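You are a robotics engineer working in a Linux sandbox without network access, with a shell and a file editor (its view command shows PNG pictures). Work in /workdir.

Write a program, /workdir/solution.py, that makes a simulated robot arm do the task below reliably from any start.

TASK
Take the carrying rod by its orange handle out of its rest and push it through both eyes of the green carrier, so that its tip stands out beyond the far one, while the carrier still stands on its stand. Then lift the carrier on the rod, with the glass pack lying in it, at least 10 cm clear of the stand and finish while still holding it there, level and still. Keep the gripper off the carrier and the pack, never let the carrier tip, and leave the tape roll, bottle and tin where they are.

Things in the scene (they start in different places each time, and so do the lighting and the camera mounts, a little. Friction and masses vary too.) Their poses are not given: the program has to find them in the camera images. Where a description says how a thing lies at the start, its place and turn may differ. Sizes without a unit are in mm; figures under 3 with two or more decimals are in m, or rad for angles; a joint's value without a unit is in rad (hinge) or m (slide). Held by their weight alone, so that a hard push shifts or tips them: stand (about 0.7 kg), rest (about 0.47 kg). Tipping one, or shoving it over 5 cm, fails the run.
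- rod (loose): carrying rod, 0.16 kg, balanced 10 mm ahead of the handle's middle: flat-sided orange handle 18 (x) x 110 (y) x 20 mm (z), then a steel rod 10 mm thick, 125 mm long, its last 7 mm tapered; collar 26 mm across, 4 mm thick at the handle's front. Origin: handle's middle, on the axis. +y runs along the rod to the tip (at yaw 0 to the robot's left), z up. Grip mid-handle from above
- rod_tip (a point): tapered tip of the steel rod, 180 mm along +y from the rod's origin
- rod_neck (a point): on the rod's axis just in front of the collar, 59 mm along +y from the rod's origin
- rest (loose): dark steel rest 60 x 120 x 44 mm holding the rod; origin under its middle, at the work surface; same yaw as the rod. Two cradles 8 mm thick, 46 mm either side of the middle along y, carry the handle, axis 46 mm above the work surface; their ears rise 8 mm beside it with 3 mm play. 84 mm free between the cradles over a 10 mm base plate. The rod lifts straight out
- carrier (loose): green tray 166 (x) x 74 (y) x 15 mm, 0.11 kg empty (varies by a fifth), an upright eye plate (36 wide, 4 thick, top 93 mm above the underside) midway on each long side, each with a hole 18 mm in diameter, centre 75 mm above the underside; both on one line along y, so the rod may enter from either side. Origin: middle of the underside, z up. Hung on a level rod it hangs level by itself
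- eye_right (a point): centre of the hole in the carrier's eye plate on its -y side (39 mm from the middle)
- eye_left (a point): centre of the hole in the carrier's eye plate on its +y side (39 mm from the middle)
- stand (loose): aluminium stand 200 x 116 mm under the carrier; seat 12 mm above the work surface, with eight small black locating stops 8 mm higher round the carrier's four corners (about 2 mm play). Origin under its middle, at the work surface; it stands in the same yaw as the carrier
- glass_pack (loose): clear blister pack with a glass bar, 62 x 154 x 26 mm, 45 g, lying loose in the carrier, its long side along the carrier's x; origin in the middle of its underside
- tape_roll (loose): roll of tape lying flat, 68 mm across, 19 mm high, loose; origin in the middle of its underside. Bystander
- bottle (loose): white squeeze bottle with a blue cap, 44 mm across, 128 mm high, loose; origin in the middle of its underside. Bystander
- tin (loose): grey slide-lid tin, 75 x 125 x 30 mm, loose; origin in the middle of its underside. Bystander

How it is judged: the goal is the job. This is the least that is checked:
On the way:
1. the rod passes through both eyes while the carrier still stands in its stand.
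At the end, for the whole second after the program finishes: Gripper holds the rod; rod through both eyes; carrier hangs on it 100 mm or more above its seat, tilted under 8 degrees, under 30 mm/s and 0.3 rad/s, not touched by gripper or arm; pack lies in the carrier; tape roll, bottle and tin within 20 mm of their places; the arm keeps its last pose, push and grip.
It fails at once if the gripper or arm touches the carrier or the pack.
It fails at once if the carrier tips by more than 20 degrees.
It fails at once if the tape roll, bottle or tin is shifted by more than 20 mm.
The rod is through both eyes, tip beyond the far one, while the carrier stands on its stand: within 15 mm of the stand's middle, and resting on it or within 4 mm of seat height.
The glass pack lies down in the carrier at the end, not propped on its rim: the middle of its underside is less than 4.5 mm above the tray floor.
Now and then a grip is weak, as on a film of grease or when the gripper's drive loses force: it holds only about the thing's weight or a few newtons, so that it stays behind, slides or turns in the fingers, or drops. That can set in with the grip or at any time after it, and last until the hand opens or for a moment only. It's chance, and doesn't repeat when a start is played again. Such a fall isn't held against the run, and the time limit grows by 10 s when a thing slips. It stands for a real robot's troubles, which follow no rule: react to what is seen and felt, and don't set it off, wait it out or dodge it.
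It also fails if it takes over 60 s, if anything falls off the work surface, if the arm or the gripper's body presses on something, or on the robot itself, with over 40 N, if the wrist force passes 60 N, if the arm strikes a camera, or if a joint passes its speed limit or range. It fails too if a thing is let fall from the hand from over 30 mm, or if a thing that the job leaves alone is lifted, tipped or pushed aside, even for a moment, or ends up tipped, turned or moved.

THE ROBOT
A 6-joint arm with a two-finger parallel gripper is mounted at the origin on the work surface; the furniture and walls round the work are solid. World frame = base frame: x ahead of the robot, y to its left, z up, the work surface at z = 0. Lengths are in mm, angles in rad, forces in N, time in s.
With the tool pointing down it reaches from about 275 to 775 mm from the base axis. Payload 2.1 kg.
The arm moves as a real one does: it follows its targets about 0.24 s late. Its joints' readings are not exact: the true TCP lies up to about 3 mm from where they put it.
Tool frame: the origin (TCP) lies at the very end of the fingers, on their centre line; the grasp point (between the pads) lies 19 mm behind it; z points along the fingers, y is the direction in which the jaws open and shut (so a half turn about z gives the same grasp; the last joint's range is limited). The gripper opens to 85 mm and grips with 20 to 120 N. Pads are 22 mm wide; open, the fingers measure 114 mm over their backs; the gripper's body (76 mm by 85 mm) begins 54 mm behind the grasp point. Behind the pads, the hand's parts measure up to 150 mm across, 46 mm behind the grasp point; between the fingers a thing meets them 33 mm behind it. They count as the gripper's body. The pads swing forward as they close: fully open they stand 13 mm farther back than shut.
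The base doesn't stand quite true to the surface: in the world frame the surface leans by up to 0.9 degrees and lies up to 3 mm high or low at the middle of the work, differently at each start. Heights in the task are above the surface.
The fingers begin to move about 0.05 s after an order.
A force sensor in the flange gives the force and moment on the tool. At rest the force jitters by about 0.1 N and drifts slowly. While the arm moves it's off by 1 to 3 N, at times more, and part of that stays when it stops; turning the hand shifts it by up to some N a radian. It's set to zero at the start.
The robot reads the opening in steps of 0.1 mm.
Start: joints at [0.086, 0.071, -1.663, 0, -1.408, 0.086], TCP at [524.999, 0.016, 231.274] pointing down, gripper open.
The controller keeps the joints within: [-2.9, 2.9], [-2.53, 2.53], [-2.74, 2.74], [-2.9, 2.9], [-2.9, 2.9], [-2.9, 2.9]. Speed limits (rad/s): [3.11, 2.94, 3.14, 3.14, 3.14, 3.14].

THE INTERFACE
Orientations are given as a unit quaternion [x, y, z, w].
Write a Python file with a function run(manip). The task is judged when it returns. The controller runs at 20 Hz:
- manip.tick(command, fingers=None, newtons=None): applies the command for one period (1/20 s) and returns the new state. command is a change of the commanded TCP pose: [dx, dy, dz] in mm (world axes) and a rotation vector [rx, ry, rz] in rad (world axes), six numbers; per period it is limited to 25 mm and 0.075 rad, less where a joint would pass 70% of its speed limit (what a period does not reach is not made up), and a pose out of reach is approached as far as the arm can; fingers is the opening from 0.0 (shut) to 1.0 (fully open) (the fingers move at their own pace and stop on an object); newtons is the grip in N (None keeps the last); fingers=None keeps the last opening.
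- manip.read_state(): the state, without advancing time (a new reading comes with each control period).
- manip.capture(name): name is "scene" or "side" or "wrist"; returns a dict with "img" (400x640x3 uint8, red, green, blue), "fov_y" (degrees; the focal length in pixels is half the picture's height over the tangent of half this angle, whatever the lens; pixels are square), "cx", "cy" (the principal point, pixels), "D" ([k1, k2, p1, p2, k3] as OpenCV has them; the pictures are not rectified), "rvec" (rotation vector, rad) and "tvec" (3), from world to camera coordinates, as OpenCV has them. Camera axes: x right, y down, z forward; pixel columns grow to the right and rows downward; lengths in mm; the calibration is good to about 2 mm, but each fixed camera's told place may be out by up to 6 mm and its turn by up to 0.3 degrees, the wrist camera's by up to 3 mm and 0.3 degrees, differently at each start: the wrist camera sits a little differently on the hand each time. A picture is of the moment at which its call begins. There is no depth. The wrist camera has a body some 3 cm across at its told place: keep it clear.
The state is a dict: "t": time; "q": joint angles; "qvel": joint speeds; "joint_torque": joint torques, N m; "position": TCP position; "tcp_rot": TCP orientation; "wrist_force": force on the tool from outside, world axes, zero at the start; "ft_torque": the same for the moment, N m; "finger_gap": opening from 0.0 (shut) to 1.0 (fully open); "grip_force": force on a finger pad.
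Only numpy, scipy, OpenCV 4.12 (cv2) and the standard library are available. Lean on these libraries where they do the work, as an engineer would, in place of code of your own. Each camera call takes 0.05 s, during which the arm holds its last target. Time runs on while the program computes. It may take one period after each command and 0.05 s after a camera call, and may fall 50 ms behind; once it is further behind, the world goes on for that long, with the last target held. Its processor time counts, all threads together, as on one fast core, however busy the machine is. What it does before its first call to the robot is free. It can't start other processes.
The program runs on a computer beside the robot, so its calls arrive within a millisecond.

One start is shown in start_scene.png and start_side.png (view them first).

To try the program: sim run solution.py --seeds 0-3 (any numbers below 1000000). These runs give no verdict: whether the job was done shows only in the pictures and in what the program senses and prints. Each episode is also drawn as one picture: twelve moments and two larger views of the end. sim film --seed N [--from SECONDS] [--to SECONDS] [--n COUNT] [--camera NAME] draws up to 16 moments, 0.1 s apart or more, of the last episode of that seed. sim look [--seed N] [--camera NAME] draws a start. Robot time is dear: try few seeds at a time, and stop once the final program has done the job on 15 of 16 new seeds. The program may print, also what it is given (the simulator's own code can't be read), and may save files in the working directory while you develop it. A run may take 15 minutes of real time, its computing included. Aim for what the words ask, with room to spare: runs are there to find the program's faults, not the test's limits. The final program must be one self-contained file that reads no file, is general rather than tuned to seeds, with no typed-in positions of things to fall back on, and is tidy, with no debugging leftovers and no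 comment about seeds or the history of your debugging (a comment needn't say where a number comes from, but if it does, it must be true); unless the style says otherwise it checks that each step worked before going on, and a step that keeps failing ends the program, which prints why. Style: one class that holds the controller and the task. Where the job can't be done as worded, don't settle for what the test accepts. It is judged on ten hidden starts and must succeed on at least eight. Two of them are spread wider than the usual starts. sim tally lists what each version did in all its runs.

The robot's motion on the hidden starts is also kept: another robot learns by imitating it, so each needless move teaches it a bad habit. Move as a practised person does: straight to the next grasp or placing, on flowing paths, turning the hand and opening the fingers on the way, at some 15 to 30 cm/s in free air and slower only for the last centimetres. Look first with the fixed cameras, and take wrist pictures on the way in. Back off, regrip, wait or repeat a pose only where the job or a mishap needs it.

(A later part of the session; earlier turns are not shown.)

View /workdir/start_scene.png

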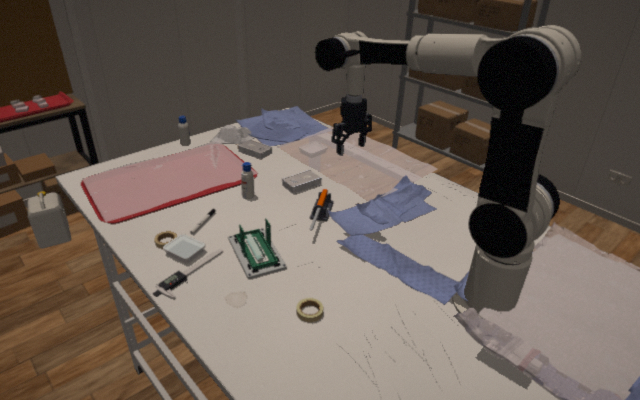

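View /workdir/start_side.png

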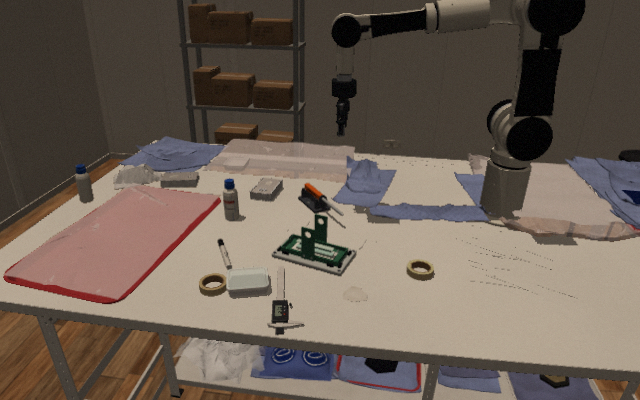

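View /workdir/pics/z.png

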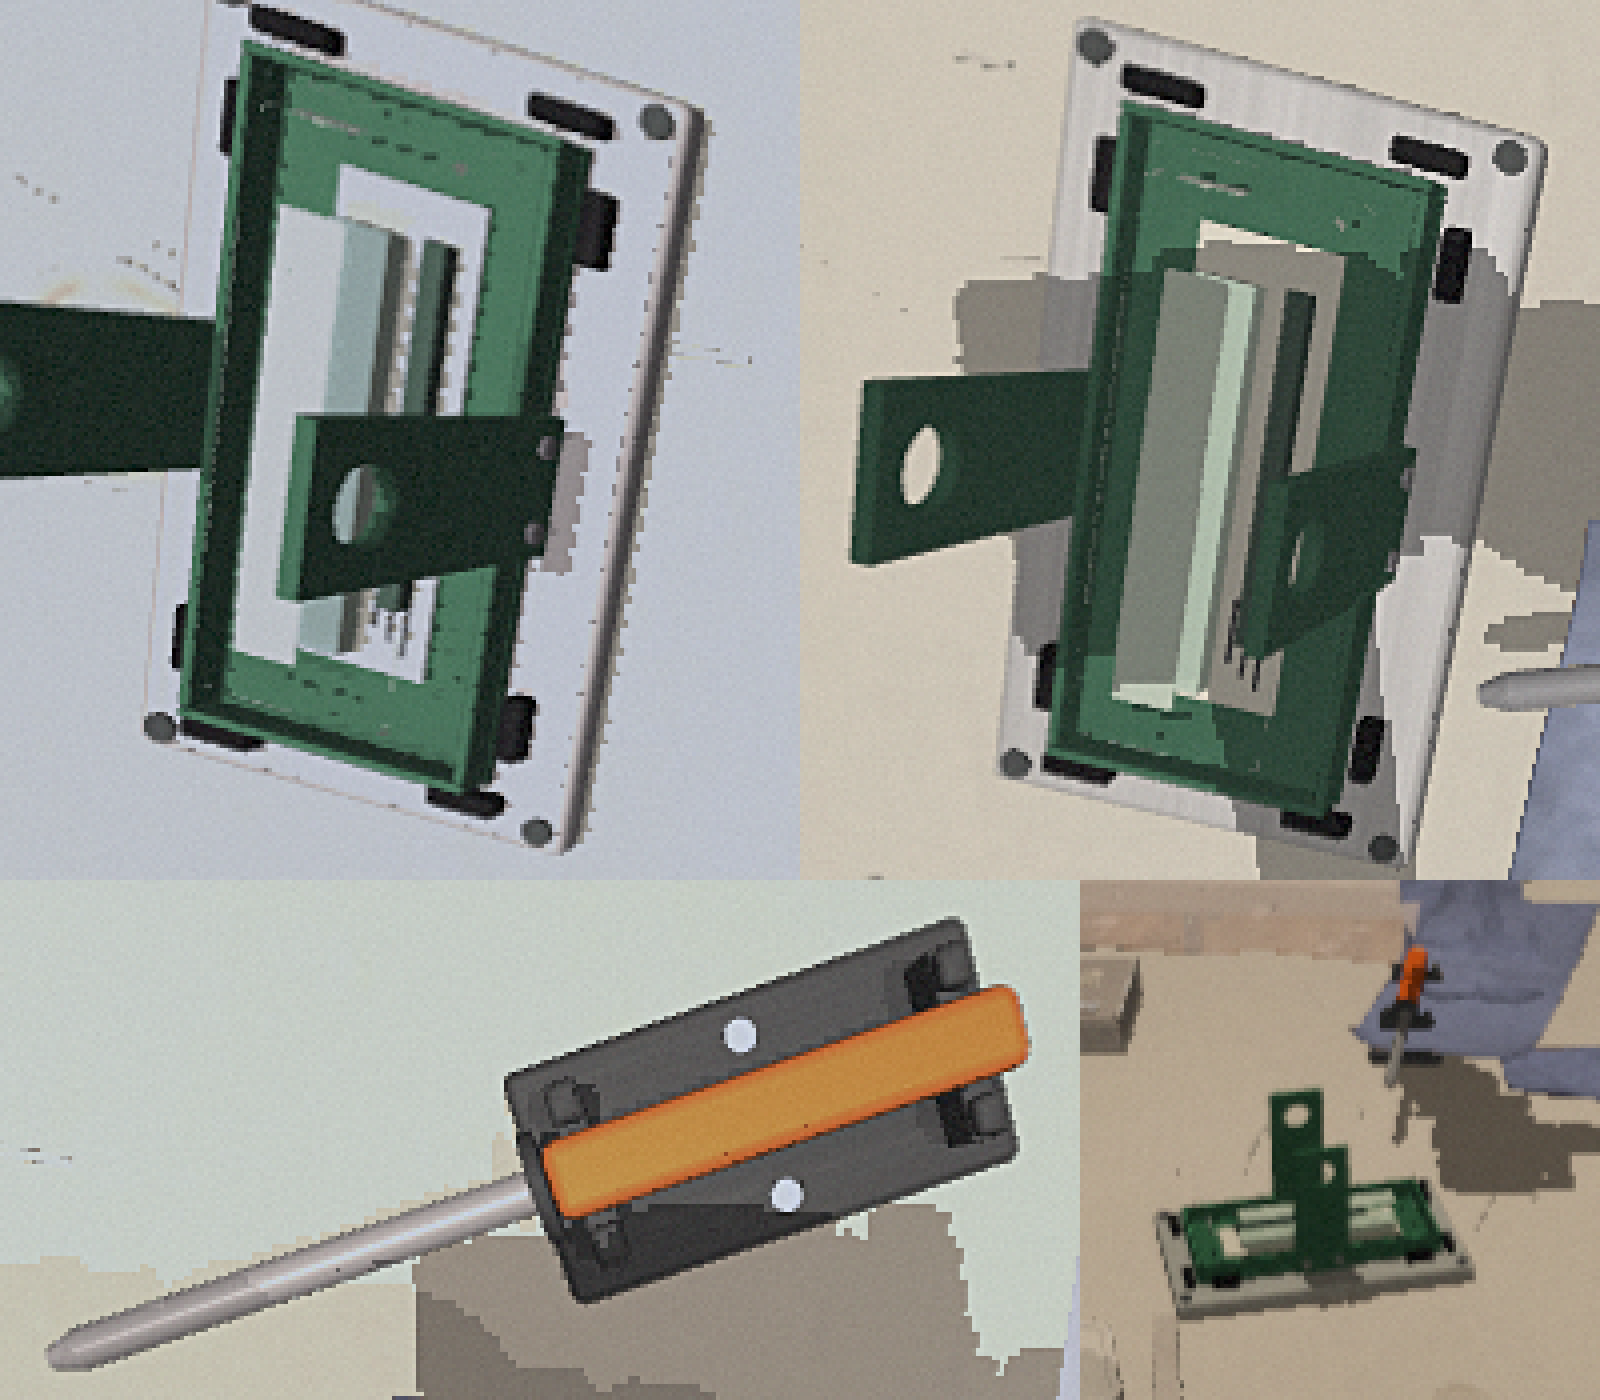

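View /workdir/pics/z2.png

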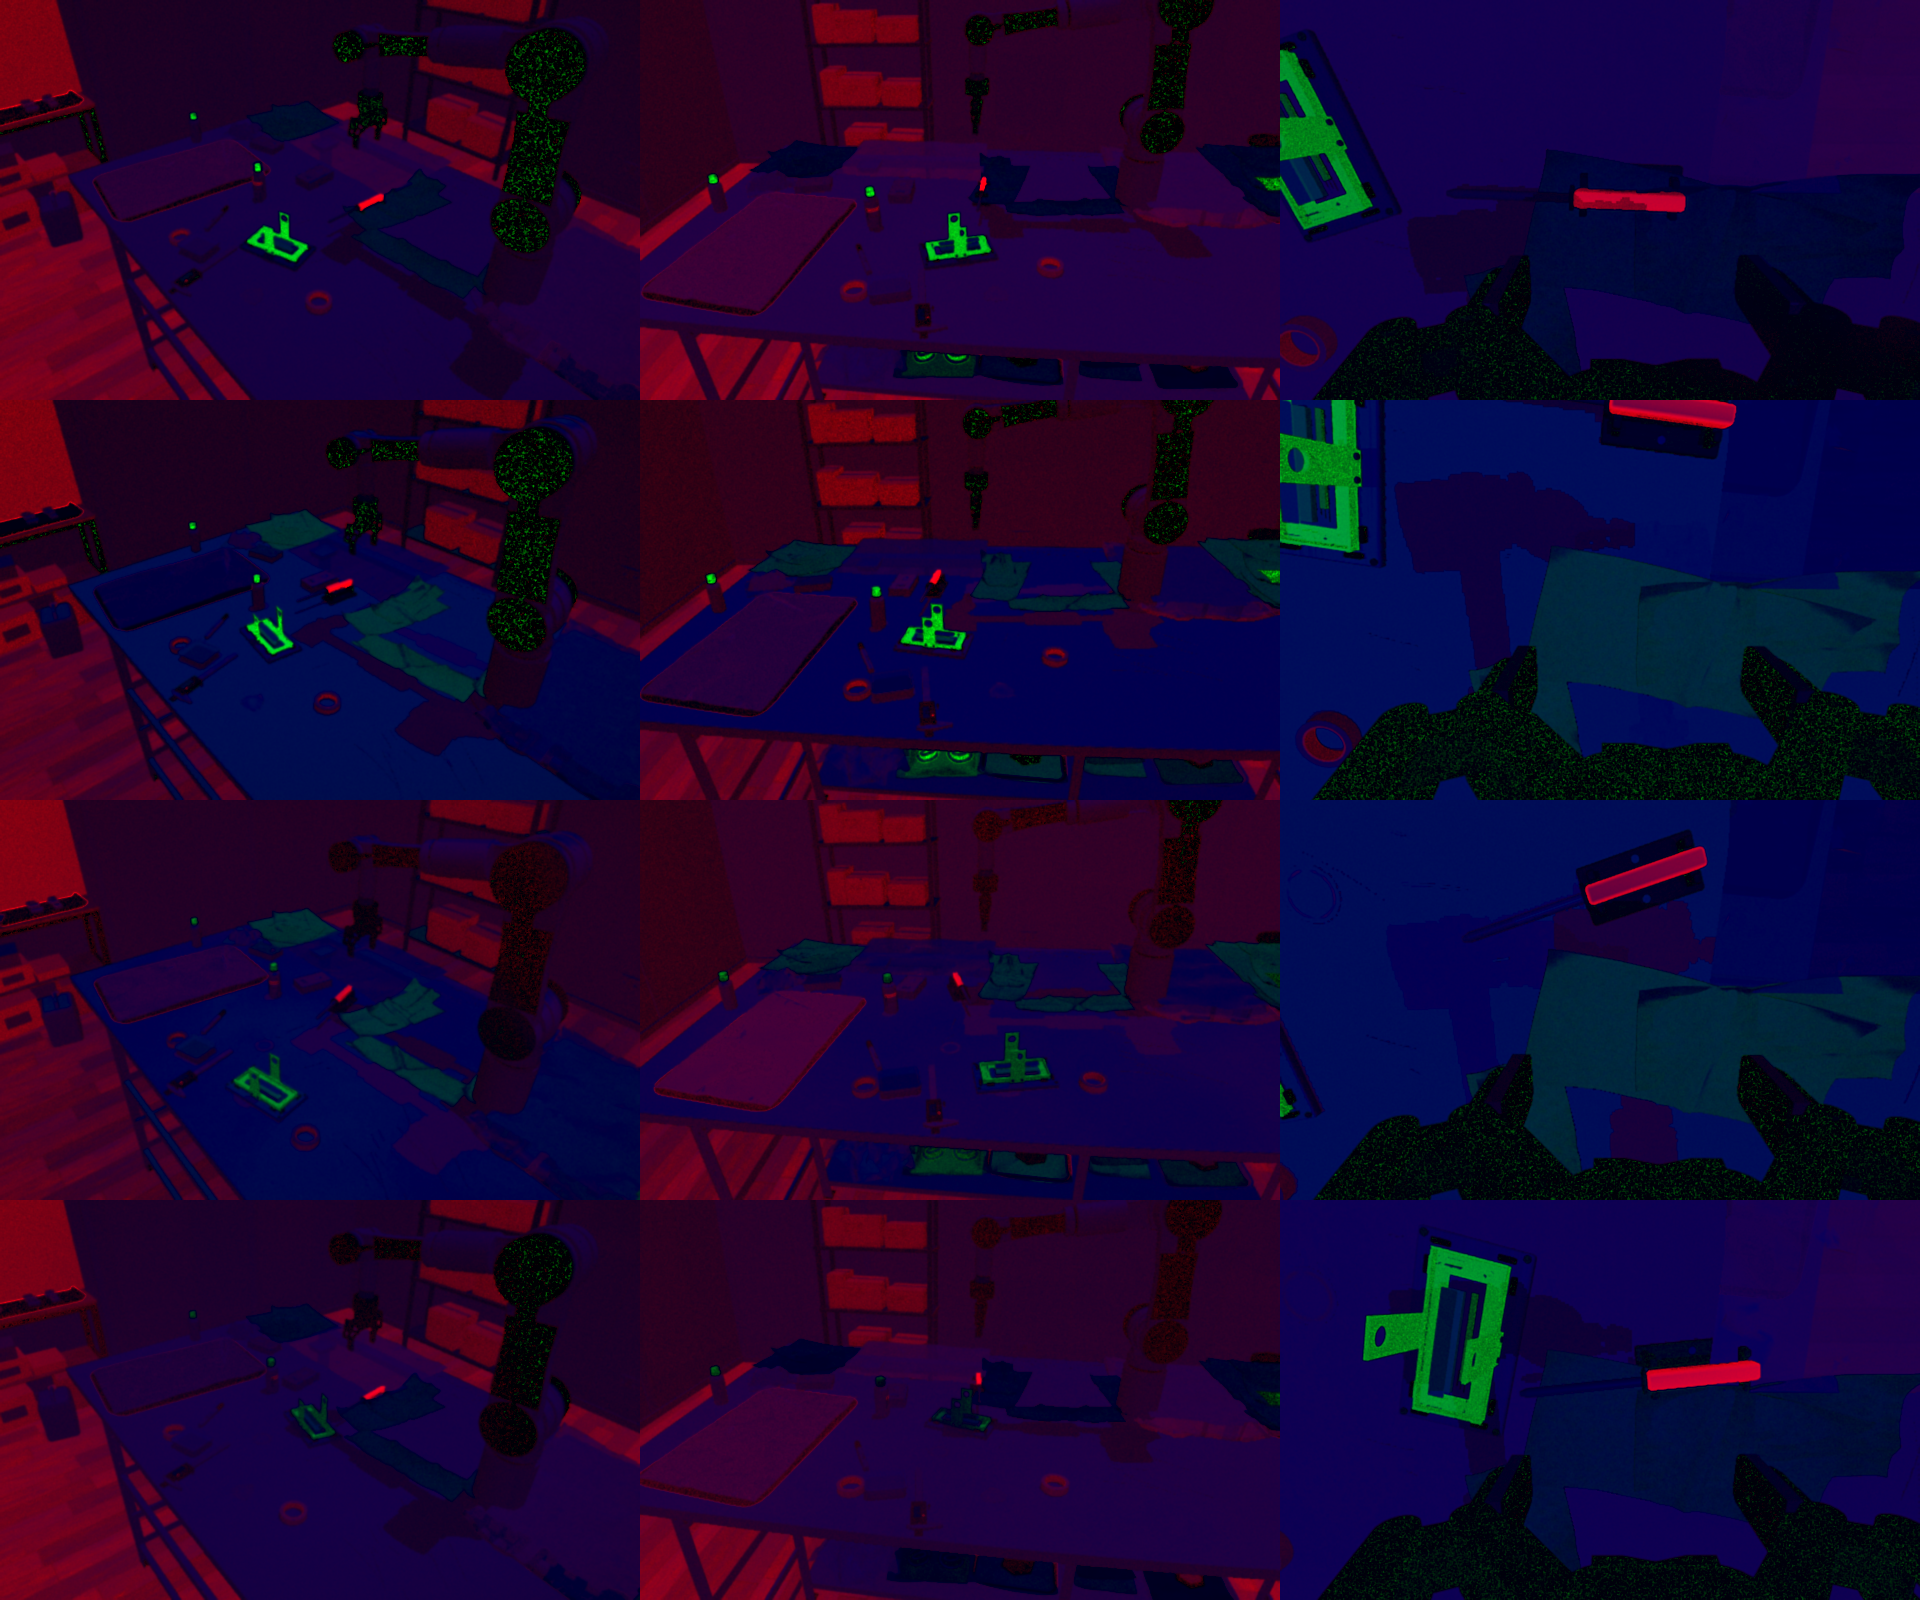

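```bash
cd /workdir; cat > dev/vision.py <<'E'
import itertools
from types import SimpleNamespace

import cv2
import numpy as np
from scipy.interpolate import BSpline
from scipy.linalg import solve
from scipy.optimize import approx_fprime
from scipy.spatial.transform import Rotation

# Sizes of the things.
ROD_HEIGHT = 46.0       # the rod's axis above the surface, in the rest
NECK, TIP = 59.0, 180.0  # along the rod from the handle's middle
SEAT = 12.0             # the carrier's underside above the surface
EYE_HEIGHT = 75.0       # above the carrier's underside
EYE_FACE = 41.0         # outer face of an eye plate from the carrier's middle


# ---------------------------------------------------------------- geometry

def pose(position=(0, 0, 0), rotvec=(0, 0, 0)):
    T = np.eye(4)
    T[:3, :3] = cv2.Rodrigues(np.array(rotvec, float))[0]
    T[:3, 3] = position
    return T


def rotvec_of(R):
    return Rotation.from_matrix(R[:3, :3]).as_rotvec()


def apply(T, points):
    return np.asarray(points, float) @ T[:3, :3].T + T[:3, 3]


def lattice(xs, ys, zs):
    return np.stack(np.meshgrid(xs, ys, zs, indexing="ij"), -1).reshape(-1, 3).astype(float)


def ring(radius, y, z=0.0, count=32):
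    a = np.linspace(0, 2 * np.pi, count, endpoint=False)
    return np.c_[radius * np.cos(a), np.full(count, y), z + radius * np.sin(a)]


def rounded_box(half, radius):
    ball = lattice(*[np.arange(-2, 3)] * 3)
    ball = ball[np.abs(ball).max(1) == 2]
    ball *= radius / np.linalg.norm(ball, axis=1, keepdims=True)
    corners = lattice(*[(radius - h, h - radius) for h in half])
    return (corners[:, None] + ball).reshape(-1, 3)


# Convex parts, each as its vertices in the frame of its thing.
HANDLE = rounded_box((9, 55, 10), 3.0)
COLLAR = np.r_[ring(13, NECK - 4), ring(13, NECK)]
SHAFT = np.r_[ring(5, NECK), ring(5, TIP - 7), ring(2.5, TIP)]
TRAY = lattice((-83, 83), (-37, 37), (0, 15))
PLATES = [lattice((-18, 18), (37 * s, EYE_FACE * s), (0, 93)) for s in (-1, 1)]
EYES = [[ring(9, y * s, EYE_HEIGHT) for y in (37, EYE_FACE)] for s in (-1, 1)]


# ------------------------------------------------------------------ vision

def green(rgb):
    """How much white-balanced colours look like the carrier, 0 to 1."""
    r, g, b = np.moveaxis(rgb, -1, 0)
    return np.clip(np.minimum(g - r, 3 * (g - b)) / (g + r + 20) / 0.25, 0, 1)


def orange(rgb):
    """How much white-balanced colours look like the handle, 0 to 1."""
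    r, g, b = np.moveaxis(rgb, -1, 0)
    chroma = np.minimum(r - b, np.minimum(2.5 * (r - g), 6 * (g - b)))
    return np.clip(chroma / (r + b + 30) / 0.45, 0, 1)


def project(view, points):
    """Pixels of points given in the camera's frame."""
    xy = points[:, :2] / np.maximum(points[:, 2:], 1.0)
    r2 = np.minimum((xy ** 2).sum(1, keepdims=True), 2.0)
    k1, k2, p1, p2, k3 = view.D
    xy = (xy * (1 + r2 * (k1 + r2 * (k2 + r2 * k3)) + 2 * xy @ [[p2], [p1]])
          + r2 * [p2, p1])
    return xy * view.focal + view.centre


def sample(image, pixels):
    """Bilinear samples at a 2-D array of pixels; zero outside the picture."""
    return cv2.remap(image, pixels.astype(np.float32), None, cv2.INTER_LINEAR)


def in_picture(view, pixels, margin):
    return np.all((pixels >= margin) & (pixels < view.size - 1 - margin), axis=-1)


def outline(view, T, part):
    """Points along the outline of a convex part whose pose in the camera is T."""
    pixels = project(view, apply(T, part))
    hull = cv2.convexHull(pixels.astype(np.float32), returnPoints=False).ravel()
    loop = np.r_[hull, hull[0]]
    sides = np.diff(pixels[loop], axis=0)
    lengths = np.linalg.norm(sides, axis=1) + 1e-9
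    normals = np.c_[sides[:, 1], -sides[:, 0]] / lengths[:, None]
    arc = np.r_[0, np.cumsum(lengths)]
    at = np.arange(0, arc[-1], max(1.5, arc[-1] / 110))
    side = np.searchsorted(arc, at, side="right") - 1
    share = ((at - arc[side]) / lengths[side])[:, None]
    points = part[loop[side]] * (1 - share) + part[loop[side + 1]] * share
    offsets = (pixels[hull] * normals).sum(1)
    return SimpleNamespace(points=points, pixels=project(view, apply(T, points)),
                           normals=normals[side],
                           distance=lambda p: (p @ normals.T - offsets).max(1))


def carrier_edges(view, T):
    """The carrier's visible edges: (points, outward normals, colour) for each part."""
    tray = outline(view, T, TRAY)
    plates = [outline(view, T, plate) for plate in PLATES]
    free = np.all([plate.distance(tray.pixels) > 2 for plate in plates], axis=0)
    edges = [(tray.points[free], tray.normals[free])]
    for plate, other, eye in zip(plates, plates[::-1], EYES):
        free = (other.distance(plate.pixels) > 2) & (plate.points[:, 2] > 18)
        edges.append((plate.points[free], plate.normals[free]))
        rims = [outline(view, T, rim) for rim in eye]
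        for rim, back in zip(rims, rims[::-1]):
            free = (back.distance(rim.pixels - 2 * rim.normals) < 0) & (back.distance(rim.pixels) < 0)
            free &= other.distance(rim.pixels) > 2
            edges.append((rim.points[free], -rim.normals[free]))
    return [(*map(np.concatenate, zip(*edges)), green)]


def rod_edges(view, T):
    """The rod's visible edges: (points, outward normals, colour) for each part."""
    handle, collar, shaft = (outline(view, T, part) for part in (HANDLE, COLLAR, SHAFT))
    from_behind = np.linalg.inv(T)[1, 3] < NECK - 4
    free = from_behind | (collar.distance(handle.pixels) > 1)
    bare = collar.distance(shaft.pixels) > 2
    rim = (handle.distance(collar.pixels) > 2) & (shaft.distance(collar.pixels) > 2)
    return [(handle.points[free], handle.normals[free], orange),
            (shaft.points[bare], shaft.normals[bare], None),
            (collar.points[rim], collar.normals[rim], None)]


def match_edges(view, T, model, reach):
    """Finds the model's edges in the picture, within `reach` pixels of where T puts them.

    Returns the matches (points, normals, pixels) and the share of coloured edge points found.
    """
    steps = np.arange(-np.ceil(reach) - 2, np.ceil(reach) + 2.1, 0.5)
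    found, share = [np.empty((0, 7))], 0.0
    for points, normals, colour in model(view, T):
        pixels = project(view, apply(T, points))
        seen = in_picture(view, pixels, steps[-1] + 1)
        if not seen.any():
            continue
        points, normals, pixels = points[seen], normals[seen], pixels[seen]
        across = pixels[:, None] + steps[:, None] * normals[:, None]
        along = (normals[:, ::-1] * [1, -1])[:, None]
        rgb = sum(sample(view.image, across + k * along) for k in (-0.8, 0, 0.8)) / 3
        slope = np.linalg.norm(rgb[:, 2:] - rgb[:, :-2], axis=2)
        before, here, after = slope[:, 2:-4], slope[:, 3:-3], slope[:, 4:-2]
        score = np.sqrt(here) * ((here >= before) & (here > after) & (here > 10))
        if colour:
            likeness = colour(rgb)
            inner, outer = likeness[:, :-8], likeness[:, 8:]
            score *= (inner - outer) * (inner > 0.12 + 1.4 * outer)
        score *= np.exp(-0.5 * (steps[4:-4] / reach) ** 2)
        best = np.arange(len(points)), score.argmax(1)
        a, b, c = before[best], here[best], after[best]
        shift = steps[4:-4][best[1]] + 0.25 * (c - a) / np.maximum(2 * b - a - c, 1e-6)
        good = score[best] > 0
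        found.append(np.c_[points, normals, pixels + shift[:, None] * normals][good])
        if colour:
            share = good.mean()
    return np.split(np.concatenate(found), [3, 5], axis=1), share


def edge_information(view, T, matches, scale):
    """Robust normal equations of edge matches for a thing's twist and the camera's twist."""
    points, normals, pixels = matches
    P = apply(T, points)
    error = ((project(view, P) - pixels) * normals).sum(1)
    a = np.c_[normals, -(normals * P[:, :2]).sum(1) / P[:, 2]] * view.focal / P[:, 2:]
    b = a @ T[:3, :3]
    J = np.c_[b, np.cross(points, b), a, np.cross(P, a), error]
    weight = 1 / (1 + (error / scale) ** 2) ** 2 / EDGE_NOISE ** 2
    # Each picture may be shifted a little as a whole, and its edges swollen.
    N = np.c_[normals, np.ones(len(points))] * PICTURE_NOISE
    JW, NW = J.T * weight, N.T * weight
    H = JW @ J - JW @ N @ solve(NW @ N + np.eye(3), NW @ J)
    return H[:12, :12], H[:12, 12]

EDGE_NOISE, PICTURE_NOISE = 0.7, 0.25

def top_view(views, maps, xs, ys, z):
    """What the views' colour maps show on the horizontal plane at height z."""
    grid = lattice(xs, ys, [z])
    return np.array([sample(m, project(v, apply(v.T, grid)).reshape(len(xs), len(ys), 2))
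                     for v, m in zip(views, maps)])


def search(views, colour, inside, outside, heights, blur):
    """Rough level pose of a thing with `colour` at the points `inside` but not `outside`."""
    maps = [colour(cv2.GaussianBlur(v.image, (3, 3), 0)) for v in views]
    spots = [np.maximum(cv2.blur(m, (blur, blur)) - cv2.blur(m, (3 * blur, 3 * blur)), 0)
             for m in map(np.square, maps)]
    xs, ys = np.arange(100, 850, 8.0), np.arange(-700, 700, 8.0)
    votes = np.array([top_view(views[:2], spots, xs, ys, z + np.median(inside[:, 2])).prod(0)
                      for z in heights])
    k, i, j = np.unravel_index(votes.argmax(), votes.shape)
    cell, half, span = 2.0, 80, 24
    offsets = cell * np.arange(-half, half + 1)
    points = np.r_[inside, outside]
    weights = np.r_[np.full(len(inside), 1 / len(inside)), np.full(len(outside), -1 / len(outside))]
    layers = {z: top_view(views, maps, xs[i] + offsets, ys[j] + offsets, heights[k] + z).mean(0)
              for z in set(points[:, 2])}
    yaws = np.radians(np.arange(-90, 90, 4))
    scores = np.zeros((len(yaws), 2 * span + 1, 2 * span + 1), np.float32)
    for score, yaw in zip(scores, yaws):
        cells = np.rint(apply(pose(rotvec=(0, 0, yaw)), points) / cell).astype(int) + half - span
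        for (u, v, _), z, w in zip(cells.tolist(), points[:, 2], weights.tolist()):
            score += w * layers[z][u:u + 2 * span + 1, v:v + 2 * span + 1]
    n, u, v = np.unravel_index(scores.argmax(), scores.shape)
    return pose((xs[i] + cell * (u - span), ys[j] + cell * (v - span), heights[k]), (0, 0, yaws[n]))


def find_carrier(views):
    along = np.linspace(-78, 78, 9)
    inside = np.r_[lattice(along, (-33, 33), [12]), lattice((-78, 78), (-16, 0, 16), [12]),
                   lattice((-13, 0, 13), (-39, 39), (50, 88))]
    outside = np.r_[lattice(along, (-48, 48), [12]), lattice((-94, 94), (-25, 0, 25), [12]),
                    lattice((-27, 27), (-39, 39), [88])]
    return search(views, green, inside, outside, [SEAT], 31)


def find_rod(views, heights):
    along = np.linspace(-50, 50, 11)
    outside = np.r_[lattice((-18, 18), along[::2], [0]), lattice((-4, 4), (-66, 66), [0])]
    rod = search(views, orange, lattice((-4, 4), along, [0]), outside, heights, 7)
    return rod


def shaft_contrast(view, T):
    """How clearly the picture shows a bar where the pose T in the camera puts the shaft."""
    axis = apply(T, lattice([0], np.linspace(NECK + 15, TIP - 10, 24), [0]))
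    pixels = project(view, axis)
    seen = in_picture(view, pixels, 10)
    if seen.sum() < 8:
        return 0.0
    normal = (pixels[-1] - pixels[0])[::-1] * [1, -1]
    radius = 5 * view.focal / axis[seen, 2, None, None] * normal / np.linalg.norm(normal)
    profile = np.median(sample(view.image, pixels[seen, None] + np.linspace(-2, 2, 13)[:, None] * radius), axis=0)
    return np.minimum(*(np.linalg.norm(profile[3:-3] - profile[end], axis=1) for end in (0, -1))).max()
E
cat > dev/t1.py <<'E'
import sys,pickle,time; sys.path.insert(0,'dev')
from vision import *
cv2.setNumThreads(1)
def mk(name,c):
    im=c['img'].astype(np.float32)
    px=im[100::6,::6].reshape(-1,3) if name!='wrist' else im[::6,::6].reshape(-1,3)
    px=px[px[:,1]>np.percentile(px[:,1],65)]
    g=170/np.median(px,0)
    return SimpleNamespace(name=name,image=im*g.astype(np.float32),D=np.array(c['D']),focal=200/np.tan(np.radians(c['fov_y'])/2),centre=np.array([c['cx'],c['cy']]),size=np.array([640,400]),T=pose(np.ravel(c['tvec']),np.ravel(c['rvec'])))
def prior(S):
    r,c=S['rod'],S['carrier']
    out=[c[:2,2]/.009,[(c[2,3]-12)/3],(r[:2,2]-c[:2,2])/.002,[((r[:3,3]-c[:3,3])@c[:3,2]-34)/.4]]
    for n,s in(('scene',3.5),('side',3.5),('wrist',1.7)):
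        T=S[n]; out+=[T[:3,3]/s,T[[2,0,1],[1,2,0]]/.003]
    return np.concatenate(out)
def step(S,views,reach,log=None):
    names=list(S); n=6*len(names)
    mv=lambda x:{k:(S[k]@pose(x[6*i:6*i+3],x[6*i+3:6*i+6]) if x[6*i:6*i+6].any() else S[k]) for i,k in enumerate(names)}
    M=[]
    for v in views:
        for o,m in(('rod',rod_edges),('carrier',carrier_edges)):
            mt,sh=match_edges(v,S[v.name]@v.T@S[o],m,reach*(2 if v.name=='wrist' and reach>2 else 1)); M.append((v,o,mt,sh))
    Jp=approx_fprime(np.zeros(n),lambda x:prior(mv(x)),1e-6)
    for sc in (reach,reach/2):
        H=Jp.T@Jp+np.eye(n)*1e-3; g=Jp.T@prior(S)
        for v,o,mt,sh in M:
            if len(mt[0])<8: continue
            h,b=edge_information(v,S[v.name]@v.T@S[o],mt,sc*(2 if v.name=='wrist' and reach>2 else 1))
            ix=np.r_[6*names.index(o)+np.arange(6),6*names.index(v.name)+np.arange(6)]
            H[np.ix_(ix,ix)]+=h; g[ix]+=b
        S.update(mv(-np.linalg.solve(H,g)))
    return M
def draw(v,T,model,size=400):
    E=model(v,T); px=np.concatenate([project(v,apply(T,e[0])) for e in E]); ok=in_picture(v,px,0)
    if ok.sum()<3: return np.zeros((size,size,3),np.uint8)
    px=px[ok]; lo,hi=px.min(0),px.max(0); w=(hi-lo).max()+14; o=(lo+hi)/2-w/2; f=size/w
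    im=cv2.warpAffine(np.clip(v.image,0,255).astype(np.uint8)[...,::-1],np.array([[f,0,-f*o[0]],[0,f,-f*o[1]]]),(size,size),flags=cv2.INTER_CUBIC)
    for p in (px-o)*f: cv2.circle(im,tuple(np.rint(p).astype(int)),1,(255,0,255),-1)
    return im
if __name__=='__main__':
  rows=[]
  for i in range(12):
    d=pickle.load(open(f'data/start{i}.pkl','rb')); V=[mk(n,d[n]) for n in('scene','side','wrist')]
    t=time.time(); S={'rod':find_rod(V[:2],[46]),'carrier':find_carrier(V[:2]),'scene':np.eye(4),'side':np.eye(4),'wrist':np.eye(4)}; t1=time.time()
    f=lambda T:np.round(np.r_[T[:3,3],np.degrees(rotvec_of(T))],1)
    S0=dict(S)
    sc=[[round(float(shaft_contrast(v,S[v.name]@v.T@S['rod']@pose(rotvec=(0,0,a))))) for v in V] for a in(0,np.pi)]
    for r in(4,3): step(S,V[:2],r)
    for r in(5,3,2,1.5): M=step(S,V,r)
    np.set_printoptions(suppress=True,linewidth=200)
    print(i,'%.2f %.2f'%(t1-t,time.time()-t1),f(S['rod']),(f(S['rod'])-f(S0['rod']))[[0,1,5]],f(S['carrier']),(f(S['carrier'])-f(S0['carrier']))[[0,1,5]],[round(float(m[3]),2) for m in M],sc)
    if i in(0,1,4,8,10): rows.append(np.hstack([draw(v,S[v.name]@v.T@S[o],m,330) for o,m in(('rod',rod_edges),('carrier',carrier_edges)) for v in V]))
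  cv2.imwrite('pics/z.png',np.vstack(rows))
E
OMP_NUM_THREADS=1 python3 dev/t1.py
```

View /workdir/pics/z.png

```text
Traceback (most recent call last):
  File "/workdir/dev/t1.py", line 49, in <module>
    for r in(5,3,2,1.5): M=step(S,V,r)
                           ~~~~^^^^^^^
  File "/workdir/dev/t1.py", line 22, in step
    mt,sh=match_edges(v,S[v.name]@v.T@S[o],m,reach*(2 if v.name=='wrist' and reach>2 else 1)); M.append((v,o,mt,sh))
          ~~~~~~~~~~~^^^^^^^^^^^^^^^^^^^^^^^^^^^^^^^^^^^^^^^^^^^^^^^^^^^^^^^^^^^^^^^^^^^^^^^^
  File "/workdir/dev/vision.py", line 151, in match_edges
    for points, normals, colour in model(view, T):
                                   ~~~~~^^^^^^^^^
  File "/workdir/dev/vision.py", line 134, in rod_edges
    handle, collar, shaft = (outline(view, T, part) for part in (HANDLE, COLLAR, SHAFT))
    ^^^^^^^^^^^^^^^^^^^^^
  File "/workdir/dev/vision.py", line 134, in <genexpr>
    handle, collar, shaft = (outline(view, T, part) for part in (HANDLE, COLLAR, SHAFT))
                             ~~~~~~~^^^^^^^^^^^^^^^
  File "/workdir/dev/vision.py", line 107, in outline
    share = ((at - arc[side]) / lengths[side])[:, None]
                                ~~~~~~~^^^^^^
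IndexError: index 36 is out of bounds for axis 0 with size 36
```

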